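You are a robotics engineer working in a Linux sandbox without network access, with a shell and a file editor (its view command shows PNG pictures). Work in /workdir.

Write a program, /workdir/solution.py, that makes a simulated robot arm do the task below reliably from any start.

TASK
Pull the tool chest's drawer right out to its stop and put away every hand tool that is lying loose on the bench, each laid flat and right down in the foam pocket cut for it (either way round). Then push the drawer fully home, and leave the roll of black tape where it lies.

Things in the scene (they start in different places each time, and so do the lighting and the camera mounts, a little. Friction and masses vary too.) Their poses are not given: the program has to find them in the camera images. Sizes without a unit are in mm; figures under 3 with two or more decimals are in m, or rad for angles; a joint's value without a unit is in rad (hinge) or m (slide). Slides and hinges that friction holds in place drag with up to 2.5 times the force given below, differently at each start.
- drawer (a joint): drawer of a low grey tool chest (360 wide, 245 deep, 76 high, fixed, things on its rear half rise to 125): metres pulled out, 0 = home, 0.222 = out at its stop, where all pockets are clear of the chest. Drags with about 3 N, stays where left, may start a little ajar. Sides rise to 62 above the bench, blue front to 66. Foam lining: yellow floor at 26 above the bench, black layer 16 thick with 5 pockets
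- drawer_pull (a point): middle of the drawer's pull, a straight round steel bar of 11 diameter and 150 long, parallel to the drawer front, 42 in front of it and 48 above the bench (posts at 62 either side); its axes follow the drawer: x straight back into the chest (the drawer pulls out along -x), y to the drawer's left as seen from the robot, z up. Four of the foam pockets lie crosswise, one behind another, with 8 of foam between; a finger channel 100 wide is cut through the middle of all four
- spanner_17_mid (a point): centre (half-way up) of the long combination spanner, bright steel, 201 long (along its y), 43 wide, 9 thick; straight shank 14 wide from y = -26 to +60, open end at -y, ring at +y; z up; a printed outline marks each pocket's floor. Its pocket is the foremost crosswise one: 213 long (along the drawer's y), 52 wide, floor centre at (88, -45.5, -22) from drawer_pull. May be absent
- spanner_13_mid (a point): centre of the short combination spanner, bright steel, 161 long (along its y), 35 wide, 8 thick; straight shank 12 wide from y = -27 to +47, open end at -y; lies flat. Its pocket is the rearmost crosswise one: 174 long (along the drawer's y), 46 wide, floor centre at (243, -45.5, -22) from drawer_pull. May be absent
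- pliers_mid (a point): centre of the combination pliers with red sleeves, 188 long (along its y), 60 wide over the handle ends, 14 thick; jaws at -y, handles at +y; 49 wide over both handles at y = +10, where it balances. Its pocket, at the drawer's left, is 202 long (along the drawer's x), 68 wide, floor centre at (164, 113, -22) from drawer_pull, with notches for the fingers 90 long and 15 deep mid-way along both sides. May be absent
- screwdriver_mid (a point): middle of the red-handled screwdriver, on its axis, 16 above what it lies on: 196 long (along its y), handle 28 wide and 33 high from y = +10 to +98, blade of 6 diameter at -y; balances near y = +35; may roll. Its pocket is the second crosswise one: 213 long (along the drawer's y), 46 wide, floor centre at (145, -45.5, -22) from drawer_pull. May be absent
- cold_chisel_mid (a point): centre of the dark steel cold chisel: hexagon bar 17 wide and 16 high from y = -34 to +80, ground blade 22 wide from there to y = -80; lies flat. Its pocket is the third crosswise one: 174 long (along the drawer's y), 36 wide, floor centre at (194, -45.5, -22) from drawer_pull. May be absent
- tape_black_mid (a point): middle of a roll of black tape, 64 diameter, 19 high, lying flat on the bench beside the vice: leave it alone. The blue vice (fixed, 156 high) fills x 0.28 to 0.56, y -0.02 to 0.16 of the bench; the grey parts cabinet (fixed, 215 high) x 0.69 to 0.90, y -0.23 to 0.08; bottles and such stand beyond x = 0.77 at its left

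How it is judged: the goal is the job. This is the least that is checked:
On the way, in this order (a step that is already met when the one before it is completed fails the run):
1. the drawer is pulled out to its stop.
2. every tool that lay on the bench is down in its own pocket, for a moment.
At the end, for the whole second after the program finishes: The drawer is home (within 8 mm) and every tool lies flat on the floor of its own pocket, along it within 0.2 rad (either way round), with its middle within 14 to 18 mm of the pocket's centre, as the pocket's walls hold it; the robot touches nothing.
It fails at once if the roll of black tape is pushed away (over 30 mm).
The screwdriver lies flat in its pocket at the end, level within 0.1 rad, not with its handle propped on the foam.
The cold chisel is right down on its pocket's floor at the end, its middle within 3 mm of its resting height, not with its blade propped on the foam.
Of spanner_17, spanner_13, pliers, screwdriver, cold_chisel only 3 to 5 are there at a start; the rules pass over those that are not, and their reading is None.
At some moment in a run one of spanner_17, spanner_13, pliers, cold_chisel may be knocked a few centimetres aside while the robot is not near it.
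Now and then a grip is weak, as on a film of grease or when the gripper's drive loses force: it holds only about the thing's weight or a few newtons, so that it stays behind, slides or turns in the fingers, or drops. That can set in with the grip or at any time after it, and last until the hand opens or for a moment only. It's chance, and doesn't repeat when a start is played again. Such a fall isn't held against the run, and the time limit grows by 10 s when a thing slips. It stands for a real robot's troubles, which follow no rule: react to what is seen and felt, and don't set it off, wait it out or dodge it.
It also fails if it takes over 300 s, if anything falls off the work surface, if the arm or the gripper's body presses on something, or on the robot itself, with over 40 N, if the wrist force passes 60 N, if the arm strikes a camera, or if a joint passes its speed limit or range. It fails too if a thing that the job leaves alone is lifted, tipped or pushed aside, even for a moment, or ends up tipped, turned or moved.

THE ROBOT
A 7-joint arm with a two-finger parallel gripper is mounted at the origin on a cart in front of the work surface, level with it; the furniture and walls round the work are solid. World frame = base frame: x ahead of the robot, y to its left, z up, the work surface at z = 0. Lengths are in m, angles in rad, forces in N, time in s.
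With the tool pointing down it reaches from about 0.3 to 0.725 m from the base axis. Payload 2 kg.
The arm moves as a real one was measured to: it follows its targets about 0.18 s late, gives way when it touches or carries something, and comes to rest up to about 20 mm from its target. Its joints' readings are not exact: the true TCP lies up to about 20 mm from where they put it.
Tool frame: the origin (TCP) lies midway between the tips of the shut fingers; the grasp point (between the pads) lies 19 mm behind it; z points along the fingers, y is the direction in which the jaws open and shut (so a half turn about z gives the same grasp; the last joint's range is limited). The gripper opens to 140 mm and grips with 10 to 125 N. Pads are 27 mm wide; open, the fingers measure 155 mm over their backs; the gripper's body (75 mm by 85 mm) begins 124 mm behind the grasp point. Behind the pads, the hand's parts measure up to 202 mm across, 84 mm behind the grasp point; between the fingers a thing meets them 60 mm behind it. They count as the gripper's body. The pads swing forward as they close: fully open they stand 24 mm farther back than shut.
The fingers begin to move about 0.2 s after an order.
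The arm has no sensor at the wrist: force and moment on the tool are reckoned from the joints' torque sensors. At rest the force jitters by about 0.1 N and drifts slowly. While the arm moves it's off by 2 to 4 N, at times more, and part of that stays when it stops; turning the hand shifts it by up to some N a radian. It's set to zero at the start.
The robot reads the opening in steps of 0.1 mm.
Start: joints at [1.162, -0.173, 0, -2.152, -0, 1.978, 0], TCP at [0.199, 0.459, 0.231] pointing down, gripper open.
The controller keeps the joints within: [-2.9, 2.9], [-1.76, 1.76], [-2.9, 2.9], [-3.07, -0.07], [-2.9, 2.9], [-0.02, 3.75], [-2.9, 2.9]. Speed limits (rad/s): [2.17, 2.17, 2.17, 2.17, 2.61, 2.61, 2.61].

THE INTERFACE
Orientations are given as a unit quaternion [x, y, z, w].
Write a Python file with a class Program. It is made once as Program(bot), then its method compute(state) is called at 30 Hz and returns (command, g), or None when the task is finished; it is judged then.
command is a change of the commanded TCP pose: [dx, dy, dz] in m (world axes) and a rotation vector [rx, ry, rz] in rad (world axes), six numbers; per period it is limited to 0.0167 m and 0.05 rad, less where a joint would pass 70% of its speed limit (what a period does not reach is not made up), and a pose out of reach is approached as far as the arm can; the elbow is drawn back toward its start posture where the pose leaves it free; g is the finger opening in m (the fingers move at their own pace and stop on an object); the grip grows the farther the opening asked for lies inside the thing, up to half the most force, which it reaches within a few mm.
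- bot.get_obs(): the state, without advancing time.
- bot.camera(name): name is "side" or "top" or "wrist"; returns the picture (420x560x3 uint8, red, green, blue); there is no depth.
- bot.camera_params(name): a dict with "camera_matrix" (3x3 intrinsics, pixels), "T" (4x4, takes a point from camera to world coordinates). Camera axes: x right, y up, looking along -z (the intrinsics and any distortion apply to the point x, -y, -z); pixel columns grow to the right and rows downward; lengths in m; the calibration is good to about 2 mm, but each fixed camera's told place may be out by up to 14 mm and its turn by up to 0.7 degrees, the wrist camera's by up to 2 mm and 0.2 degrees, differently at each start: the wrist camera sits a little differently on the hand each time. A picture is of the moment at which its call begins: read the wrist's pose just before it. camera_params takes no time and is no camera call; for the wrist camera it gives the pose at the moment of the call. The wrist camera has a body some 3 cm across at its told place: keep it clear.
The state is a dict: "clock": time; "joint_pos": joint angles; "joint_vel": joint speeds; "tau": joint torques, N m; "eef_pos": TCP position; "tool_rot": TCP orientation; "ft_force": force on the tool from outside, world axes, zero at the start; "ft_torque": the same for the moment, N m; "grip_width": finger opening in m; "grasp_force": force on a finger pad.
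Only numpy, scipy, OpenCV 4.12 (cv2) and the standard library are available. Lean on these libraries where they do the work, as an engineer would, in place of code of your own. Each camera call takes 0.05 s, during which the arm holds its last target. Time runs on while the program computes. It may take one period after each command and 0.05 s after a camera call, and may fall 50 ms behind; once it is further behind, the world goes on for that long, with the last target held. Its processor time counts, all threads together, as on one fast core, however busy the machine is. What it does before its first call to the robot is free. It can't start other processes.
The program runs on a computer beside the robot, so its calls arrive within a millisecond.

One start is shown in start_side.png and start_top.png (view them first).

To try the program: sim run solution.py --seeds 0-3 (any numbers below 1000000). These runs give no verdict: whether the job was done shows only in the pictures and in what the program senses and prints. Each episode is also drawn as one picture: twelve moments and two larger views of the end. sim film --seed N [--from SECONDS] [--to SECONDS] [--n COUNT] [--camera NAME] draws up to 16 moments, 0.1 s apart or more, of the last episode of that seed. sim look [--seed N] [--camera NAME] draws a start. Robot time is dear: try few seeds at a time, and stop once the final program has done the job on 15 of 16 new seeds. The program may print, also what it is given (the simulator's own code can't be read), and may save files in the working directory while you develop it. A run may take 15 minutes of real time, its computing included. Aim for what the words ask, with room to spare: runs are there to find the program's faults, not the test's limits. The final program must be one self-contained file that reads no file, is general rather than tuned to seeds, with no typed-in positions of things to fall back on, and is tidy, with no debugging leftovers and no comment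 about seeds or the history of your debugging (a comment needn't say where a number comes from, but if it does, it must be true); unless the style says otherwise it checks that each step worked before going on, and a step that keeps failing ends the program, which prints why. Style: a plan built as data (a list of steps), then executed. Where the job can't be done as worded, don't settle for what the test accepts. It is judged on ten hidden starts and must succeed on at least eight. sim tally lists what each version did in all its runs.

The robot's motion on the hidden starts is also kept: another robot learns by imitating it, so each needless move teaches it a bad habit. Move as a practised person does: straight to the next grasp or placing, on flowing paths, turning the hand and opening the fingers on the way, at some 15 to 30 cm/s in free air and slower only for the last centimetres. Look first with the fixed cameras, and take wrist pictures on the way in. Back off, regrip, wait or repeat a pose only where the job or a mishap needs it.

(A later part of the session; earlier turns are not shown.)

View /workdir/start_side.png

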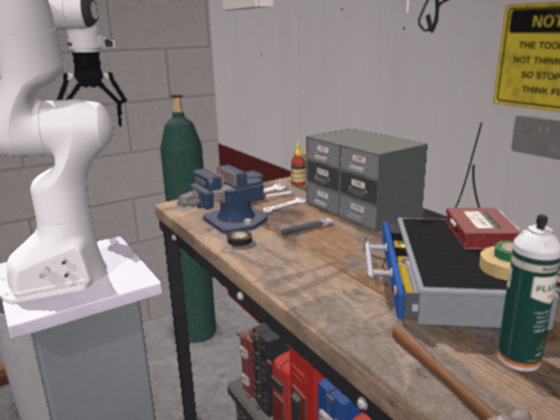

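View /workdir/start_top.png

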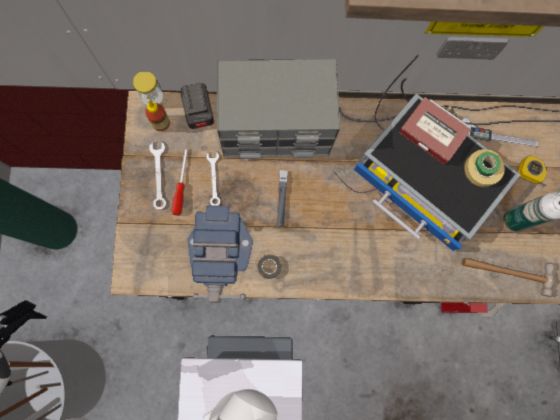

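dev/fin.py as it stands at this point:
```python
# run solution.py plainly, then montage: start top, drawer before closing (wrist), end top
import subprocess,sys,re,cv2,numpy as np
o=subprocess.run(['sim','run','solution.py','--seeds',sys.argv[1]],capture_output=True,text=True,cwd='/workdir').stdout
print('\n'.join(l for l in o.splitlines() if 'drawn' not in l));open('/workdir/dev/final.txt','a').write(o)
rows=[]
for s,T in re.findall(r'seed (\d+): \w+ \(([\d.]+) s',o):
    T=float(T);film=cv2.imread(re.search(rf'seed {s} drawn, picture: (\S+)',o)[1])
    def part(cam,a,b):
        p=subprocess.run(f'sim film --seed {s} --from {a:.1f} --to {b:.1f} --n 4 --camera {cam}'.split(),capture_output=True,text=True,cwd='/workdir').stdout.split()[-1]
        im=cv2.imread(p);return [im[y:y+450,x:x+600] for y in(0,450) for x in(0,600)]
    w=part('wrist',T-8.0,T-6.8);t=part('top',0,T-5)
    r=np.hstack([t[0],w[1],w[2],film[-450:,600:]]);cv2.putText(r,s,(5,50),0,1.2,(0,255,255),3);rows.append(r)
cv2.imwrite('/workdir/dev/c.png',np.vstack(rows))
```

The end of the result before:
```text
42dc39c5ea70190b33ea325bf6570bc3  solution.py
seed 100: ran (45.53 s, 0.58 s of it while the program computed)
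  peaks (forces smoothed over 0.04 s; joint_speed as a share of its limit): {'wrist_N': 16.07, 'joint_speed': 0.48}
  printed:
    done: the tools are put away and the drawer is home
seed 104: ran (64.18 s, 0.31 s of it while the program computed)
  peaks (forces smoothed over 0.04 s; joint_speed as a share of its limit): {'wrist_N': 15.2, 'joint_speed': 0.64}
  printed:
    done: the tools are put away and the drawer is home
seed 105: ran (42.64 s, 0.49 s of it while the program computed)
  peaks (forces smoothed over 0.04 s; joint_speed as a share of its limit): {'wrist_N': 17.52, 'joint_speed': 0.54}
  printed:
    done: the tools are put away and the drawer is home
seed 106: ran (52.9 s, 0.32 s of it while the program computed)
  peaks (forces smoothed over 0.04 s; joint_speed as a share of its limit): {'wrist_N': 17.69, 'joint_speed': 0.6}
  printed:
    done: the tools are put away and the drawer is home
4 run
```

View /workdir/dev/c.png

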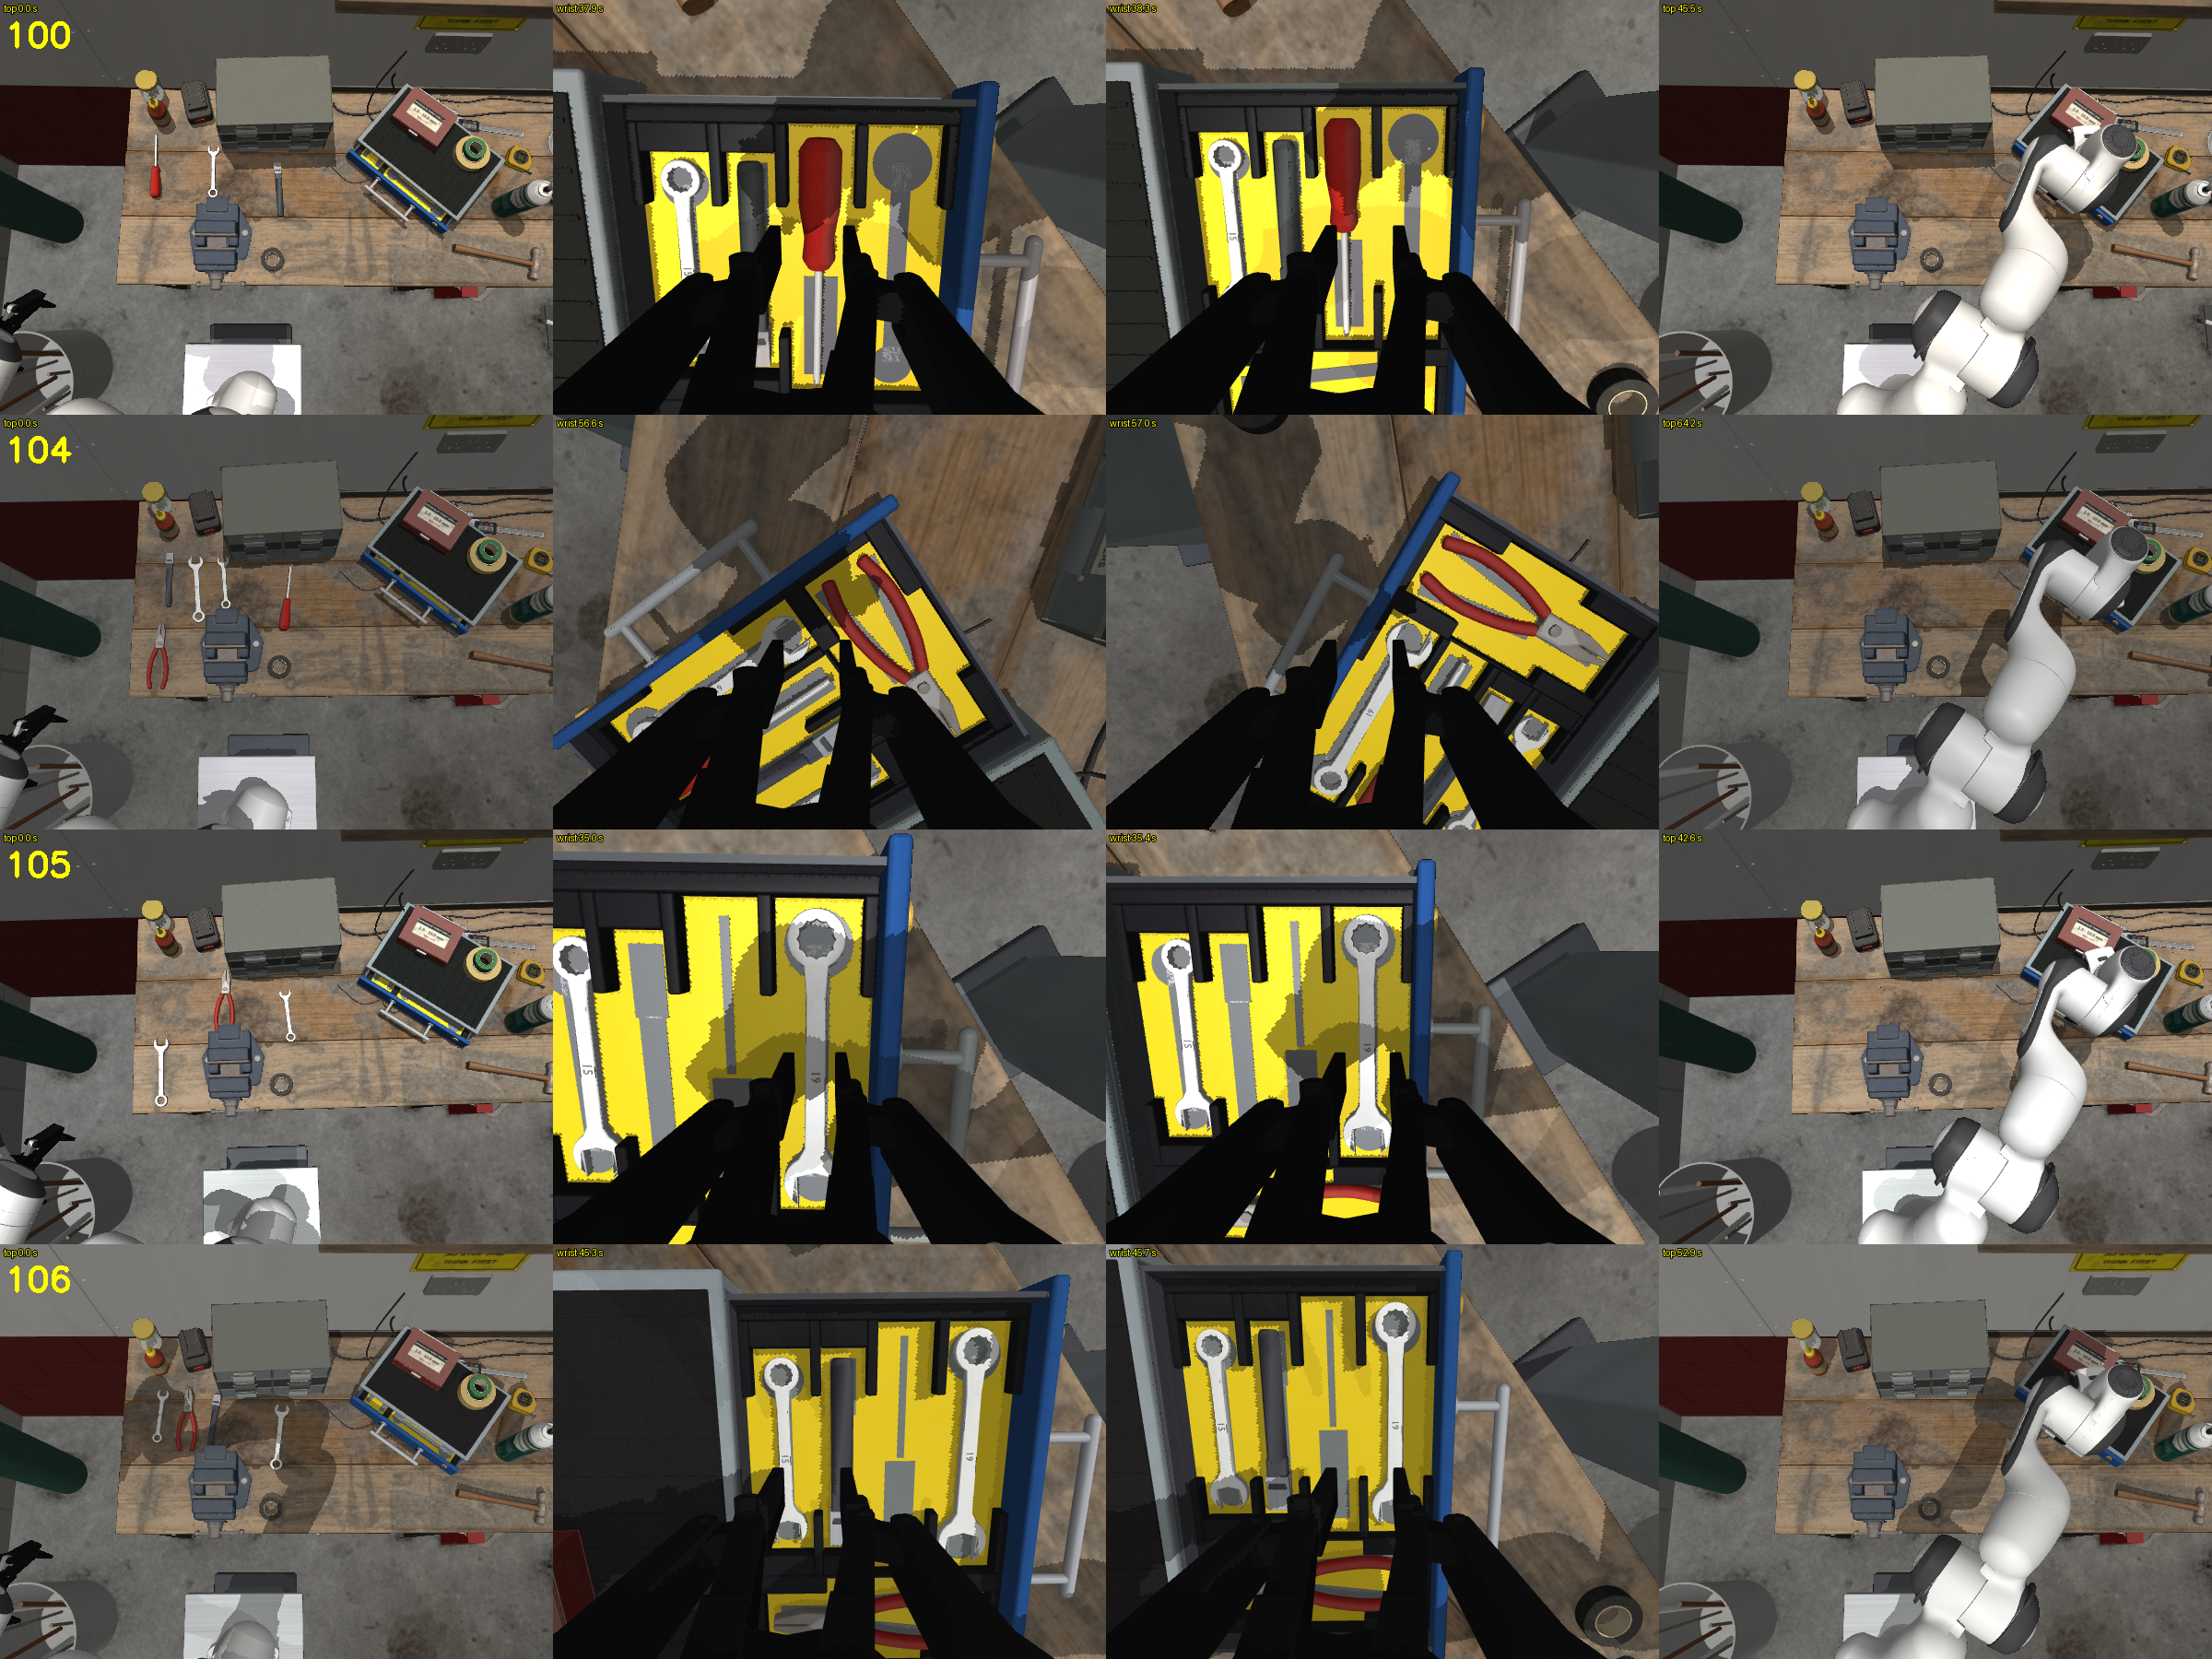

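```bash
cd /workdir && python3 dev/fin.py 107-110
```

View /workdir/dev/c.png

```text
seed 107: ran (53.51 s, 0.36 s of it while the program computed)
  peaks (forces smoothed over 0.04 s; joint_speed as a share of its limit): {'wrist_N': 17.59, 'joint_speed': 0.59}
  printed:
    done: the tools are put away and the drawer is home
seed 108: ran (57.38 s, 0.32 s of it while the program computed)
  peaks (forces smoothed over 0.04 s; joint_speed as a share of its limit): {'wrist_N': 15.82, 'joint_speed': 0.55}
  printed:
    12.8 s, put away the cold chisel: it slipped out of the fingers
    done: the tools are put away and the drawer is home
seed 109: ran (44.5 s, 0.48 s of it while the program computed)
  peaks (forces smoothed over 0.04 s; joint_speed as a share of its limit): {'wrist_N': 15.63, 'joint_speed': 0.58}
  printed:
    done: the tools are put away and the drawer is home
seed 110: ran (43.78 s, 0.47 s of it while the program computed)
  peaks (forces smoothed over 0.04 s; joint_speed as a share of its limit): {'wrist_N': 17.83, 'joint_speed': 0.57}
  printed:
    done: the tools are put away and the drawer is home
4 run
```

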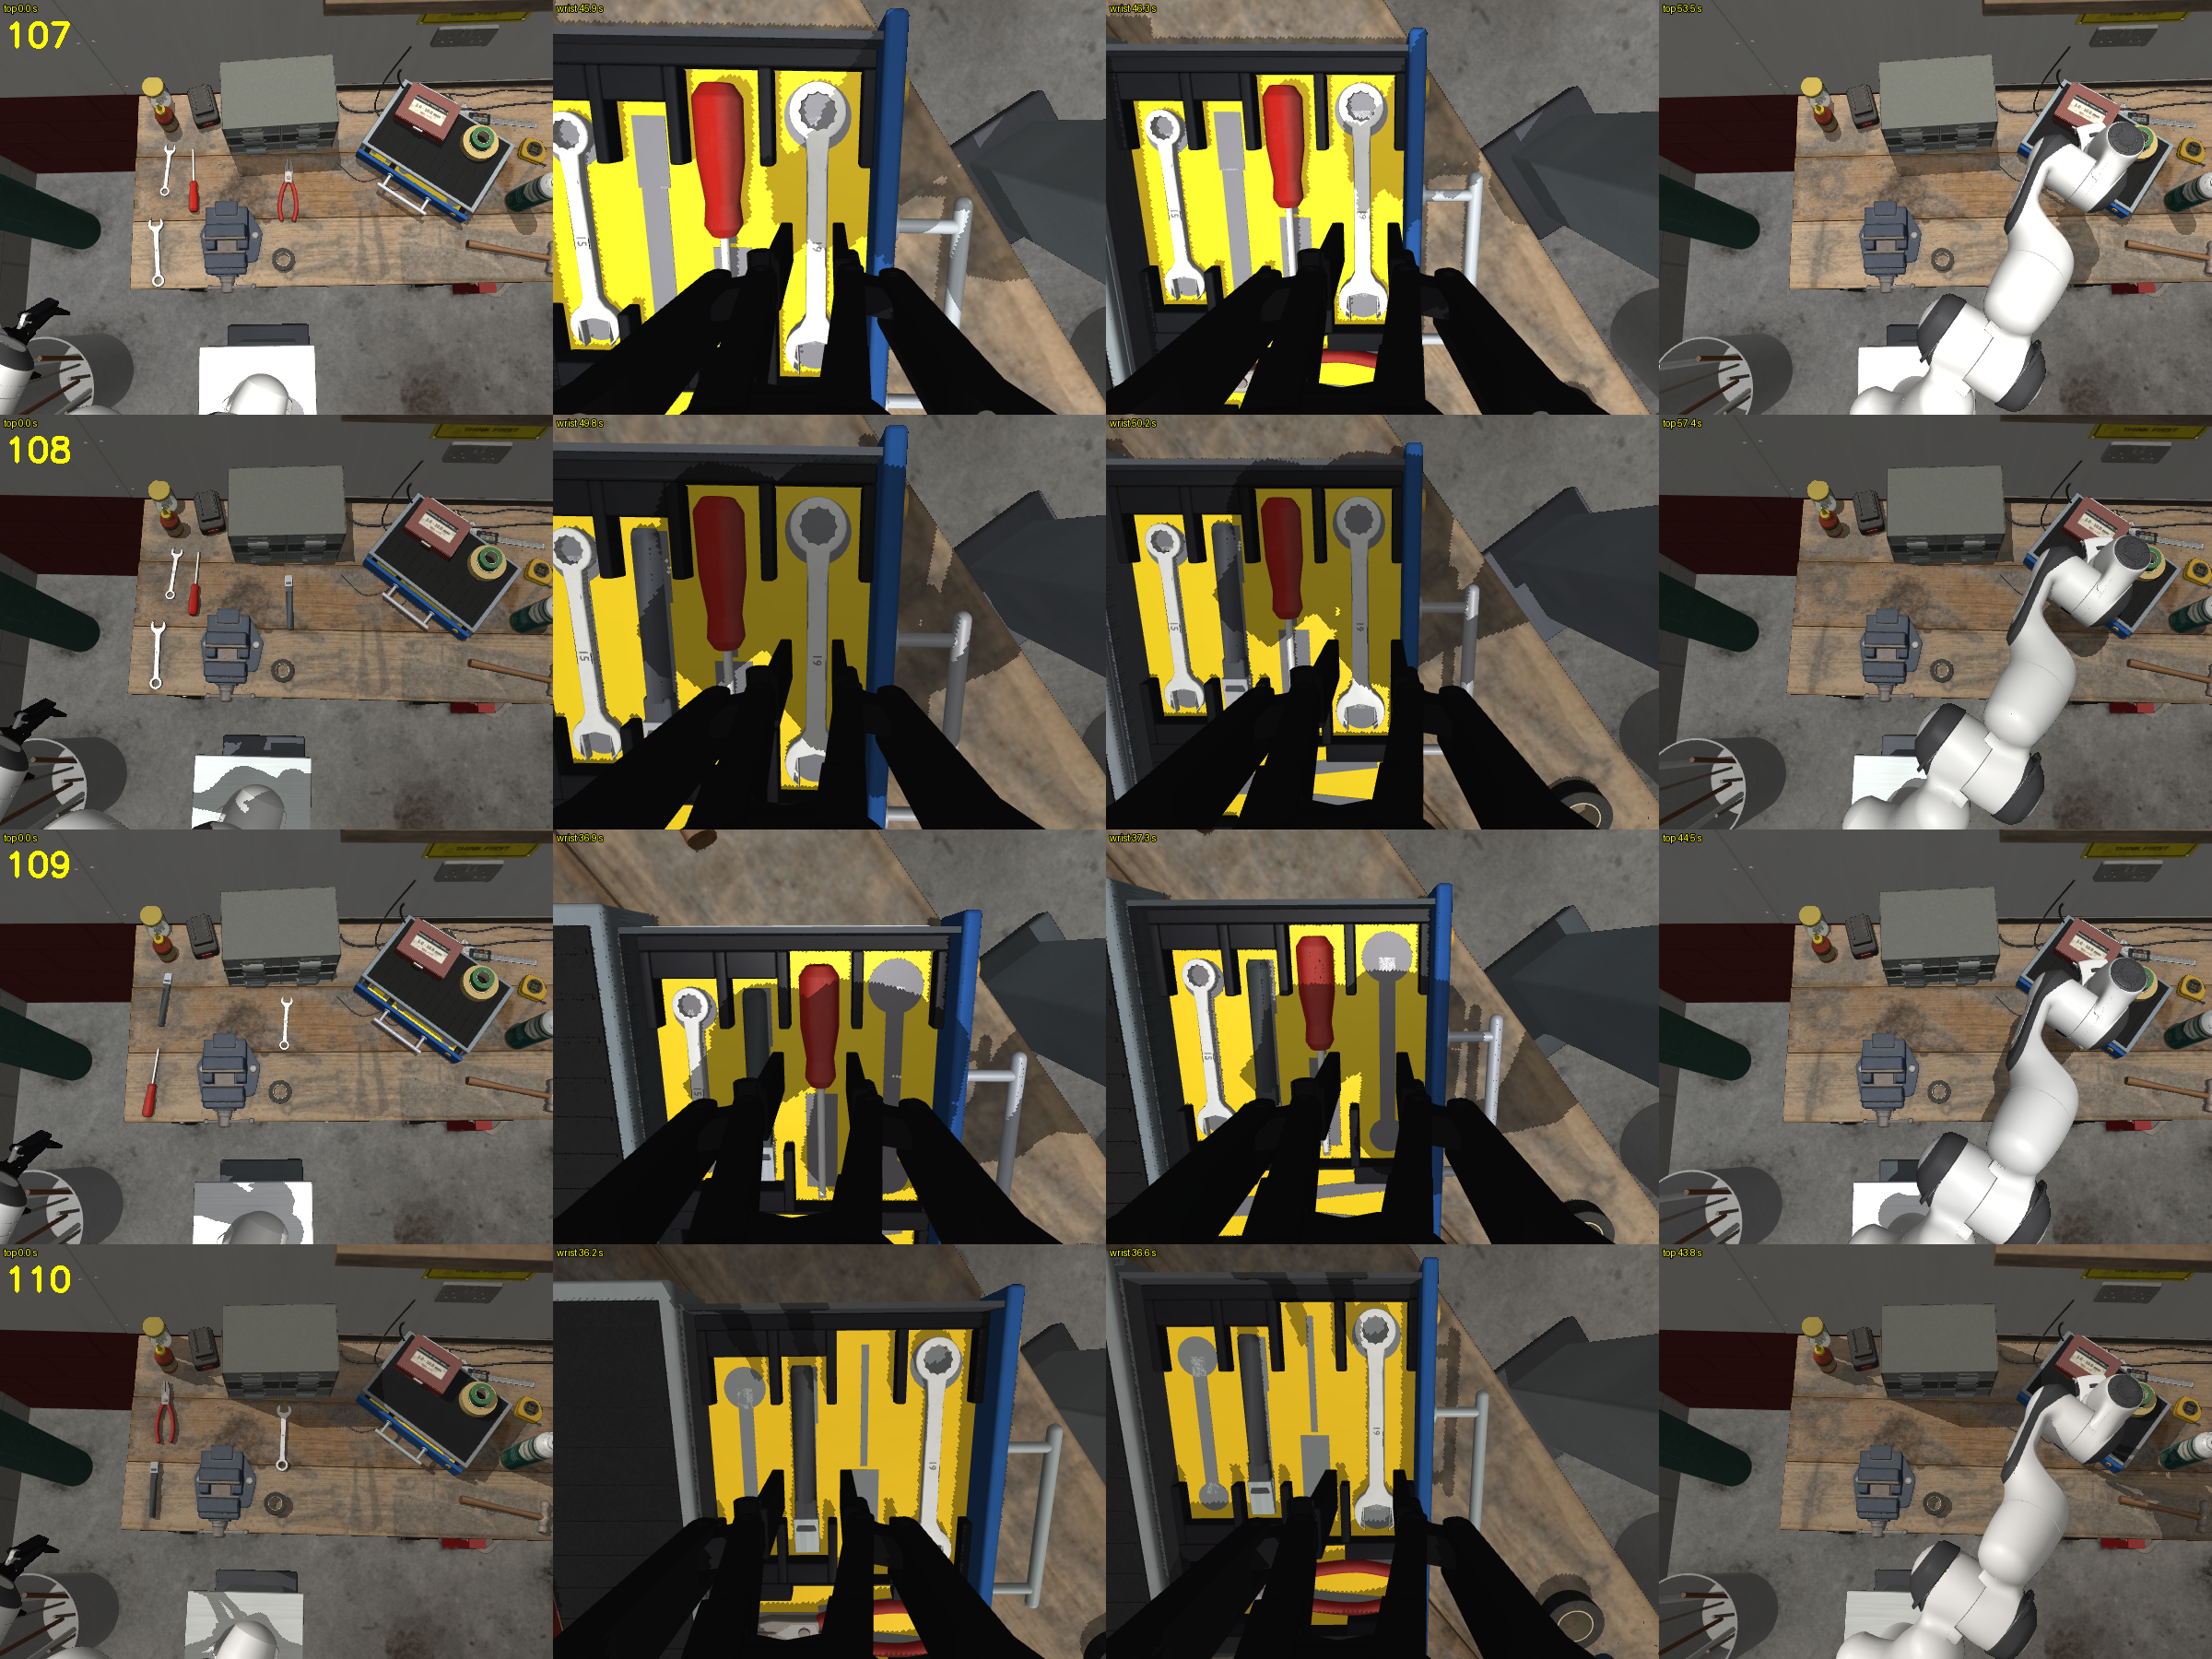

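```bash
cd /workdir && python3 dev/fin.py 111-114
```

View /workdir/dev/c.png

```text
seed 111: ran (43.99 s, 0.44 s of it while the program computed)
  peaks (forces smoothed over 0.04 s; joint_speed as a share of its limit): {'wrist_N': 15.7, 'joint_speed': 0.57}
  printed:
    done: the tools are put away and the drawer is home
seed 112: ran (55.52 s, 0.5 s of it while the program computed)
  peaks (forces smoothed over 0.04 s; joint_speed as a share of its limit): {'wrist_N': 21.79, 'joint_speed': 0.44}
  printed:
    done: the tools are put away and the drawer is home
seed 113: ran (65.74 s, 0.31 s of it while the program computed)
  peaks (forces smoothed over 0.04 s; joint_speed as a share of its limit): {'wrist_N': 17.34, 'joint_speed': 0.61}
  printed:
    done: the tools are put away and the drawer is home
seed 114: ran (44.14 s, 0.42 s of it while the program computed)
  peaks (forces smoothed over 0.04 s; joint_speed as a share of its limit): {'wrist_N': 18.35, 'joint_speed': 0.58}
  printed:
    done: the tools are put away and the drawer is home
4 run
```

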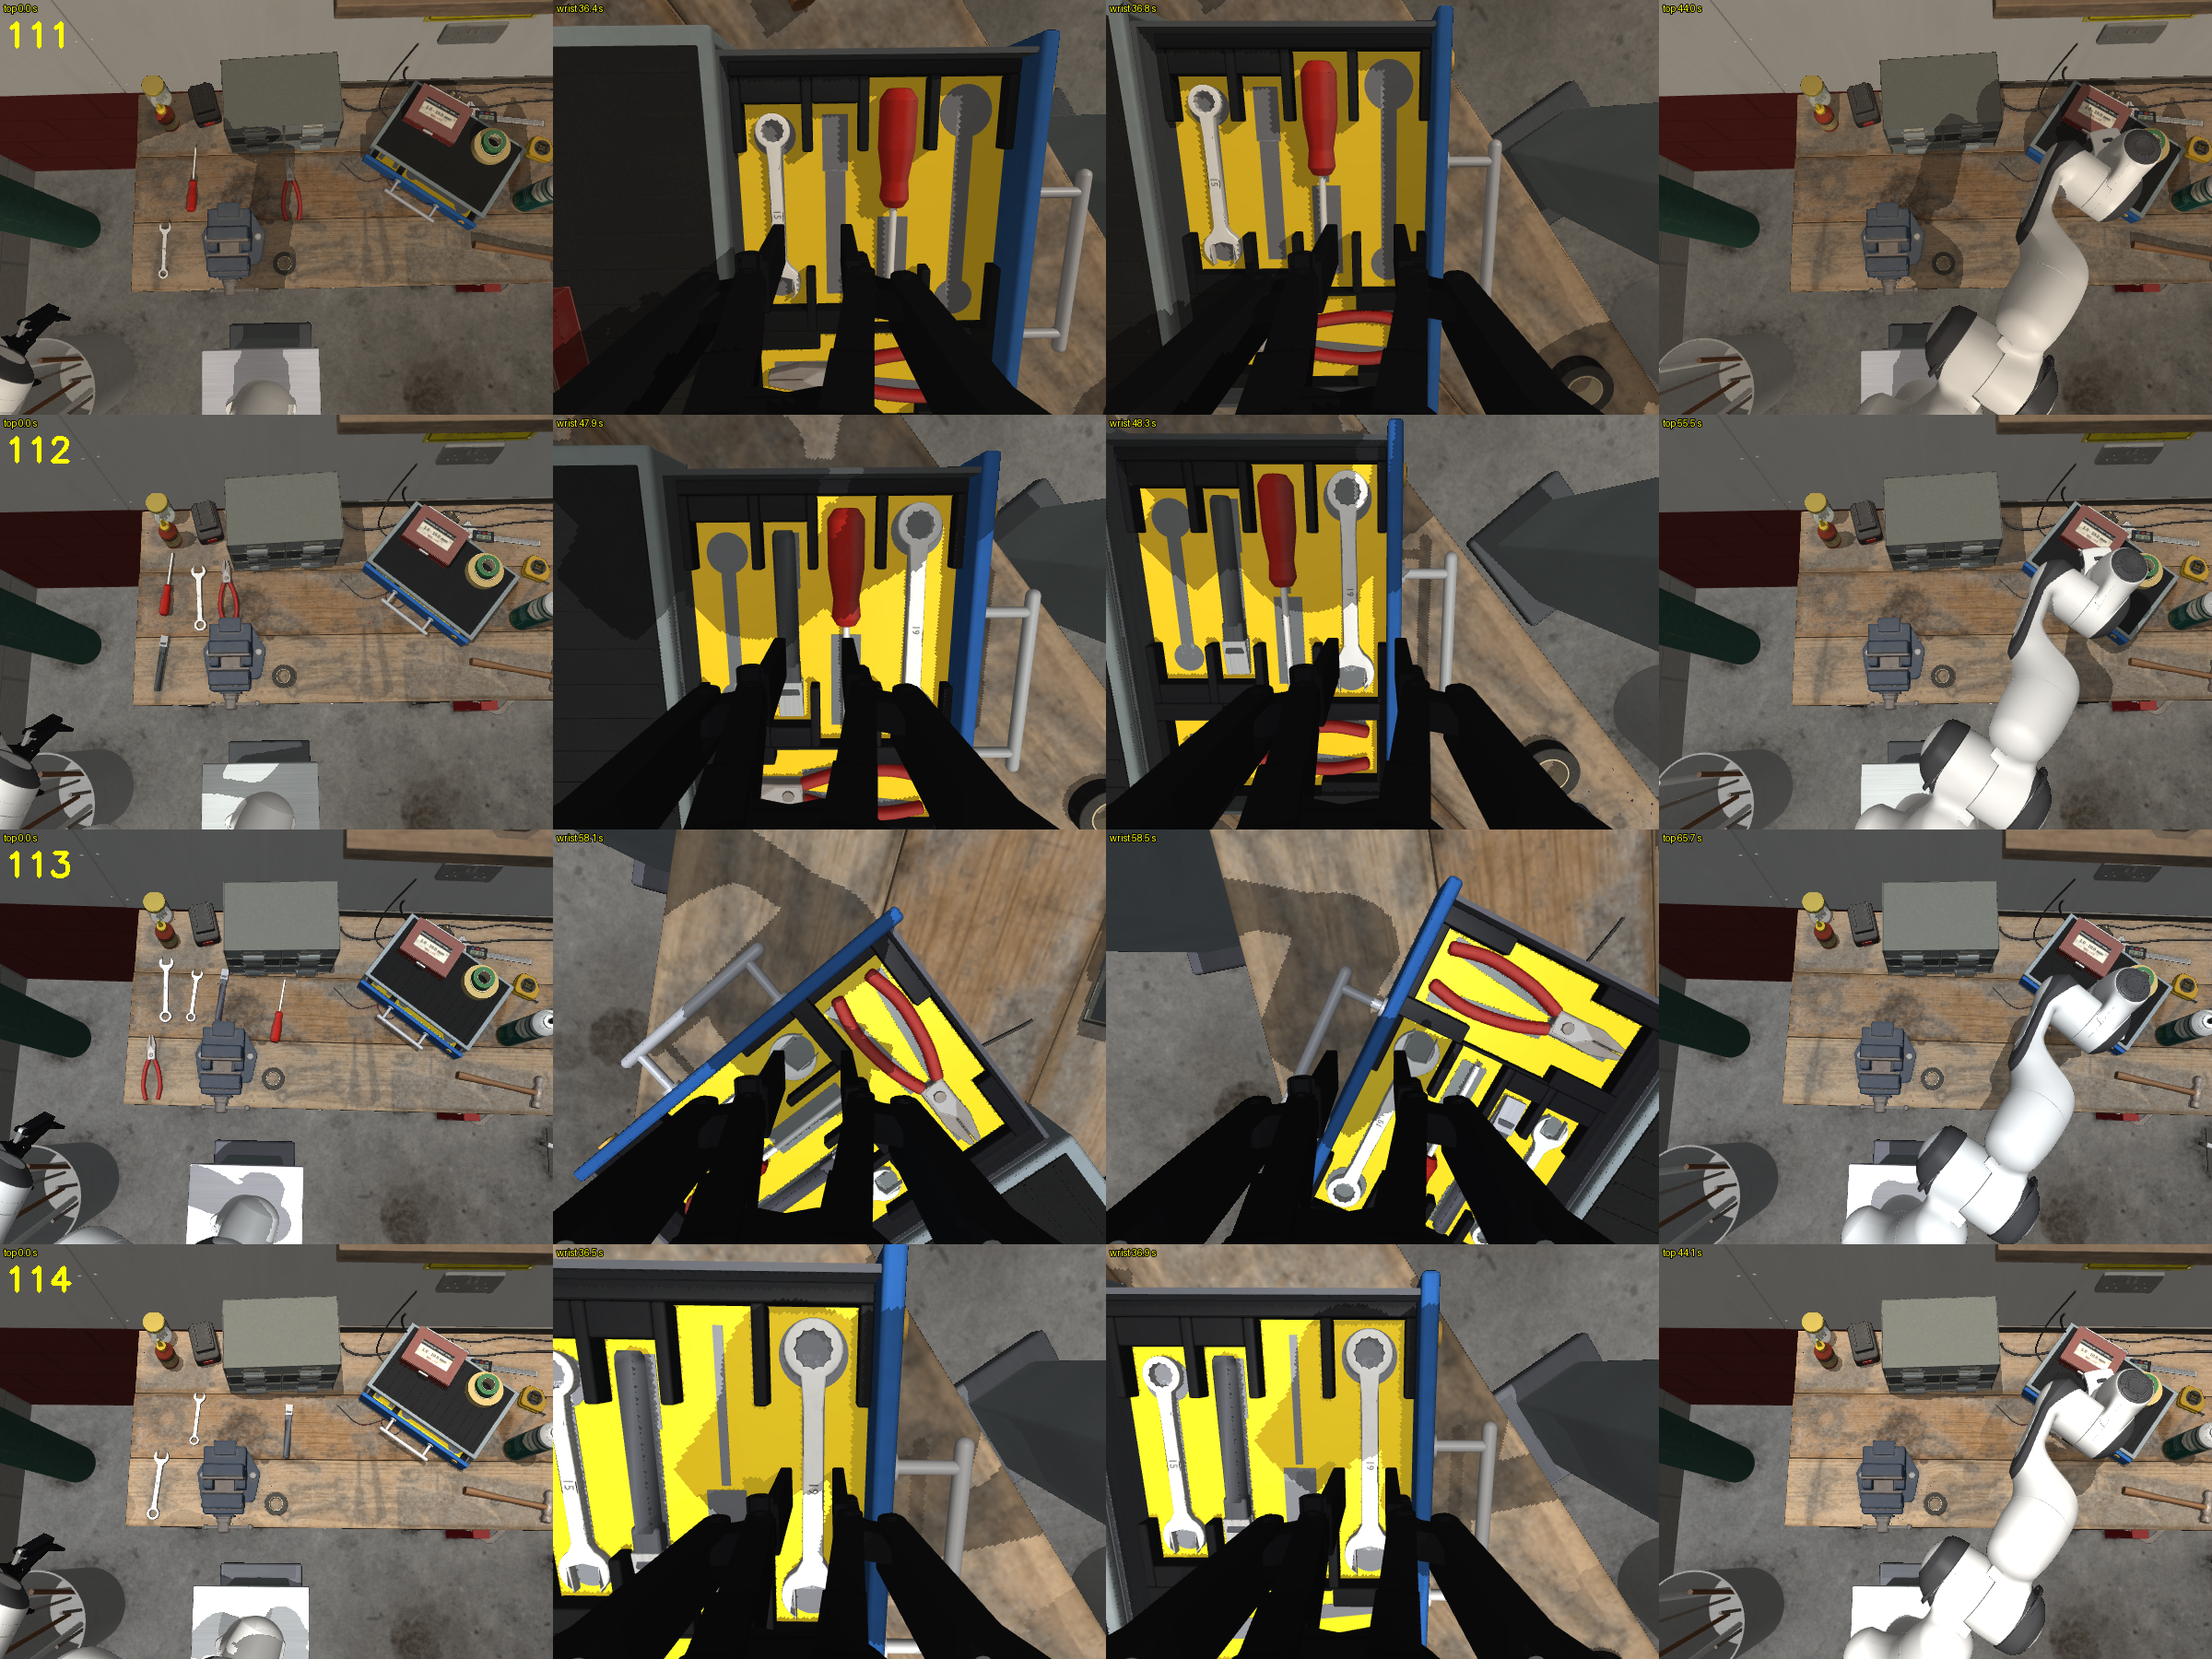

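```bash
cd /workdir && echo "111-114: tools seated, drawer shut" >/dev/null; python3 dev/fin.py 115-119
```

View /workdir/dev/c.png

```text
seed 115: ran (64.65 s, 0.32 s of it while the program computed)
  peaks (forces smoothed over 0.04 s; joint_speed as a share of its limit): {'wrist_N': 20.61, 'joint_speed': 0.6}
  printed:
    done: the tools are put away and the drawer is home
seed 116: ran (46.91 s, 0.49 s of it while the program computed)
  peaks (forces smoothed over 0.04 s; joint_speed as a share of its limit): {'wrist_N': 16.18, 'joint_speed': 0.49}
  printed:
    done: the tools are put away and the drawer is home
seed 117: ran (63.83 s, 0.33 s of it while the program computed)
  peaks (forces smoothed over 0.04 s; joint_speed as a share of its limit): {'wrist_N': 16.32, 'joint_speed': 0.63}
  printed:
    done: the tools are put away and the drawer is home
seed 118: ran (63.13 s, 0.3 s of it while the program computed)
  peaks (forces smoothed over 0.04 s; joint_speed as a share of its limit): {'wrist_N': 20.34, 'joint_speed': 0.55}
  printed:
    done: the tools are put away and the drawer is home
seed 119: ran (42.93 s, 0.44 s of it while the program computed)
  peaks (forces smoothed over 0.04 s; joint_speed as a share of its limit): {'wrist_N': 15.83, 'joint_speed': 0.55}
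  printed:
    done: the tools are put away and the drawer is home
5 run
```

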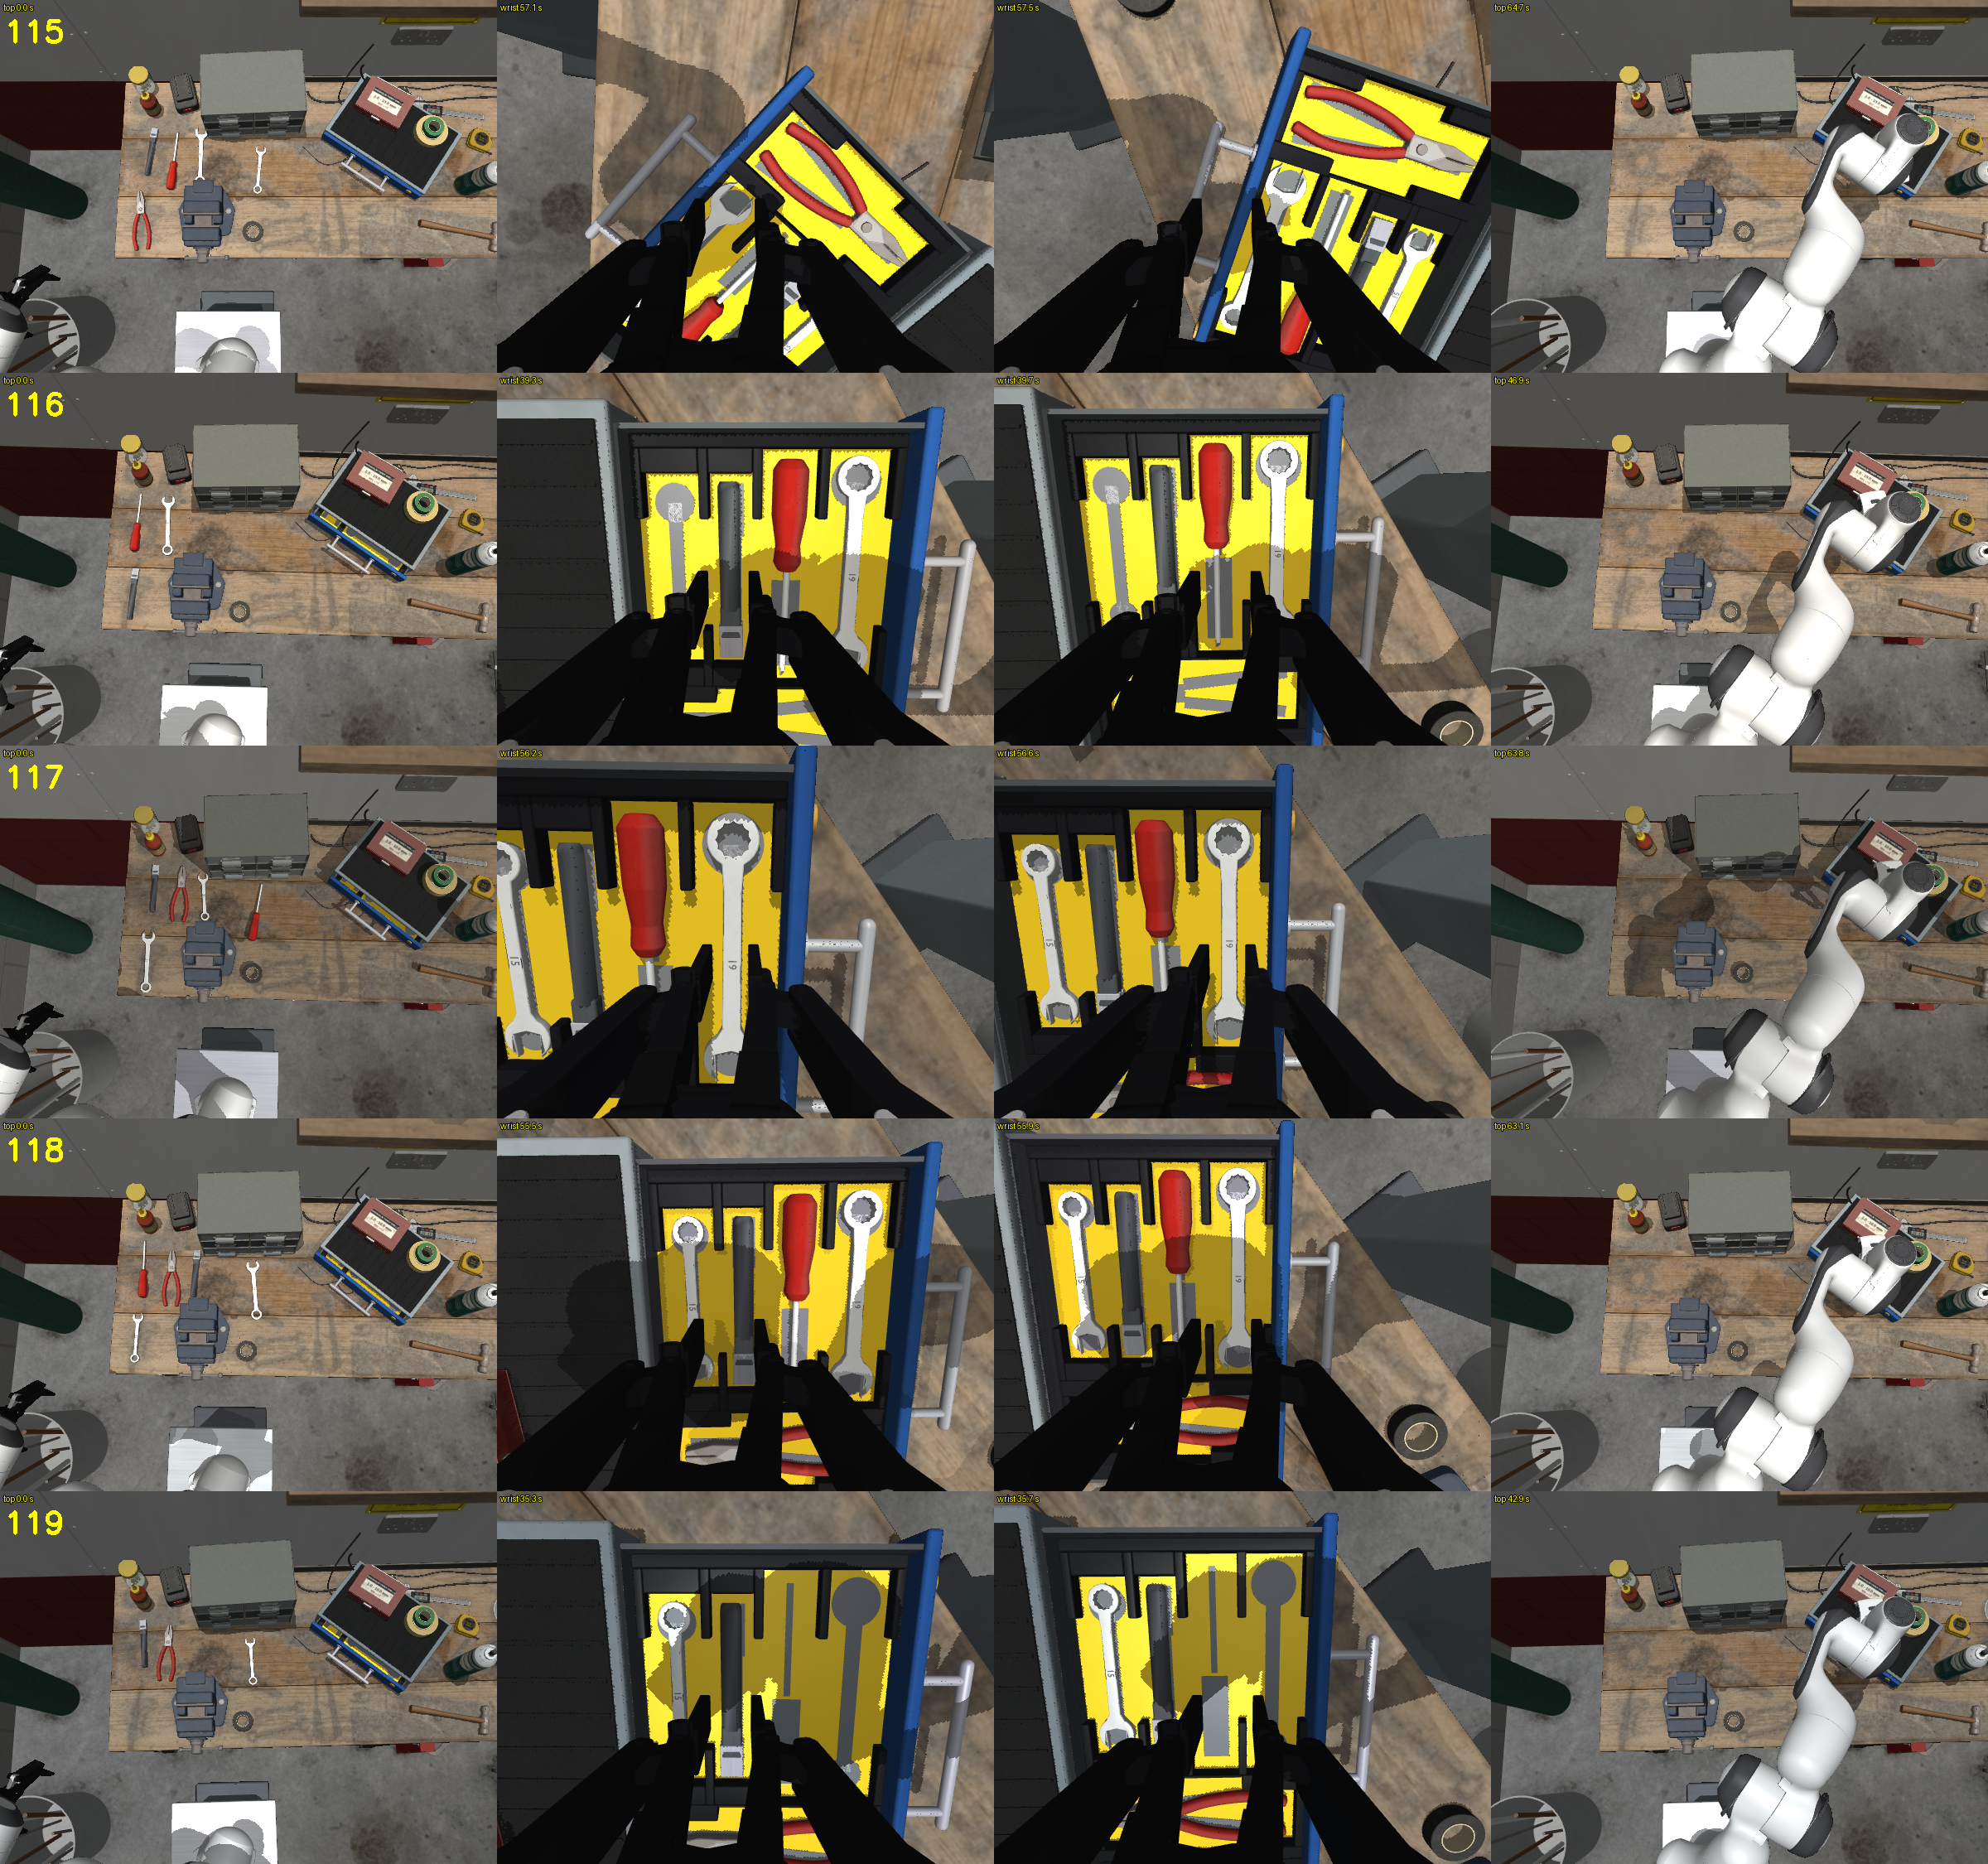

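```bash
cd /workdir && md5sum solution.py; sim tally | tail -7; python3 - <<'EOF'
import ast,re
s=open('solution.py').read();t=ast.parse(s)
names={n.name for n in ast.walk(t) if isinstance(n,(ast.FunctionDef,ast.ClassDef))}|{n.id for n in ast.walk(t) if isinstance(n,ast.Name)}
print('used once:',[n for n in names if len(re.findall(r'\b'+n+r'\b',s))<2])
print(max(map(len,s.splitlines())),len(s.splitlines()),re.findall(r'seed|debug|open\(|pickle',s))
EOF
cp $(ls -t pics/film_*_118.png | head -1) dev/c.png
```

View /workdir/dev/c.png

```text
42dc39c5ea70190b33ea325bf6570bc3  solution.py
version 8, dev/injected.py: 1 runs, on seeds 77; peak wrist force 20 N, highest fall 190 mm, largest shift of a thing to be left alone 0 mm
version 9, dev/injected.py: 1 runs, on seeds 11; peak wrist force 44 N, highest fall 137 mm, largest shift of a thing to be left alone 0 mm
version 10, dev/injected.py: 1 runs, on seeds 11; peak wrist force 18 N, highest fall 15 mm, largest shift of a thing to be left alone 0 mm
version 11, dev/injected.py: 1 runs, on seeds 11; peak wrist force 18 N, highest fall 38 mm, largest shift of a thing to be left alone 0 mm
version 12, solution.py: 4 runs, on seeds 100-103; peak wrist force 18 N, highest fall 0 mm, largest shift of a thing to be left alone 0 mm
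version 13, dev/logged.py: 1 runs, on seeds 100; peak wrist force 15 N, highest fall 0 mm, largest shift of a thing to be left alone 0 mm
version 14, solution.py as it stands: 17 runs, on seeds 100,104-119; peak wrist force 22 N, highest fall 0 mm, largest shift of a thing to be left alone 0 mm
used once: ['compute', 'StopIteration', 'super', 'Program', 'staticmethod', 'complex', 'Exception', 'isinstance']
120 1103 []
```

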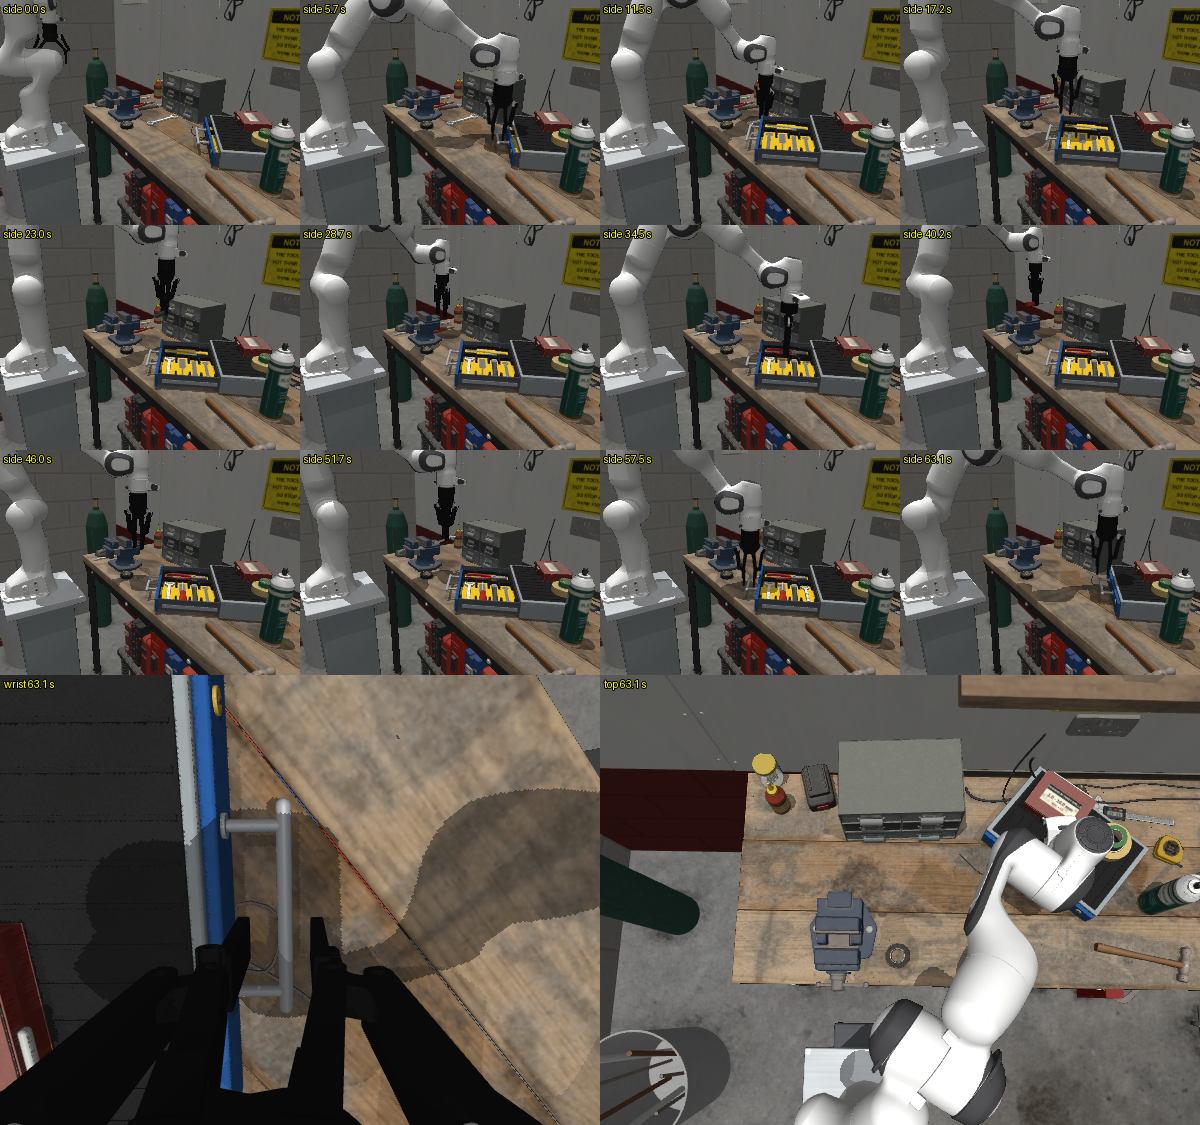

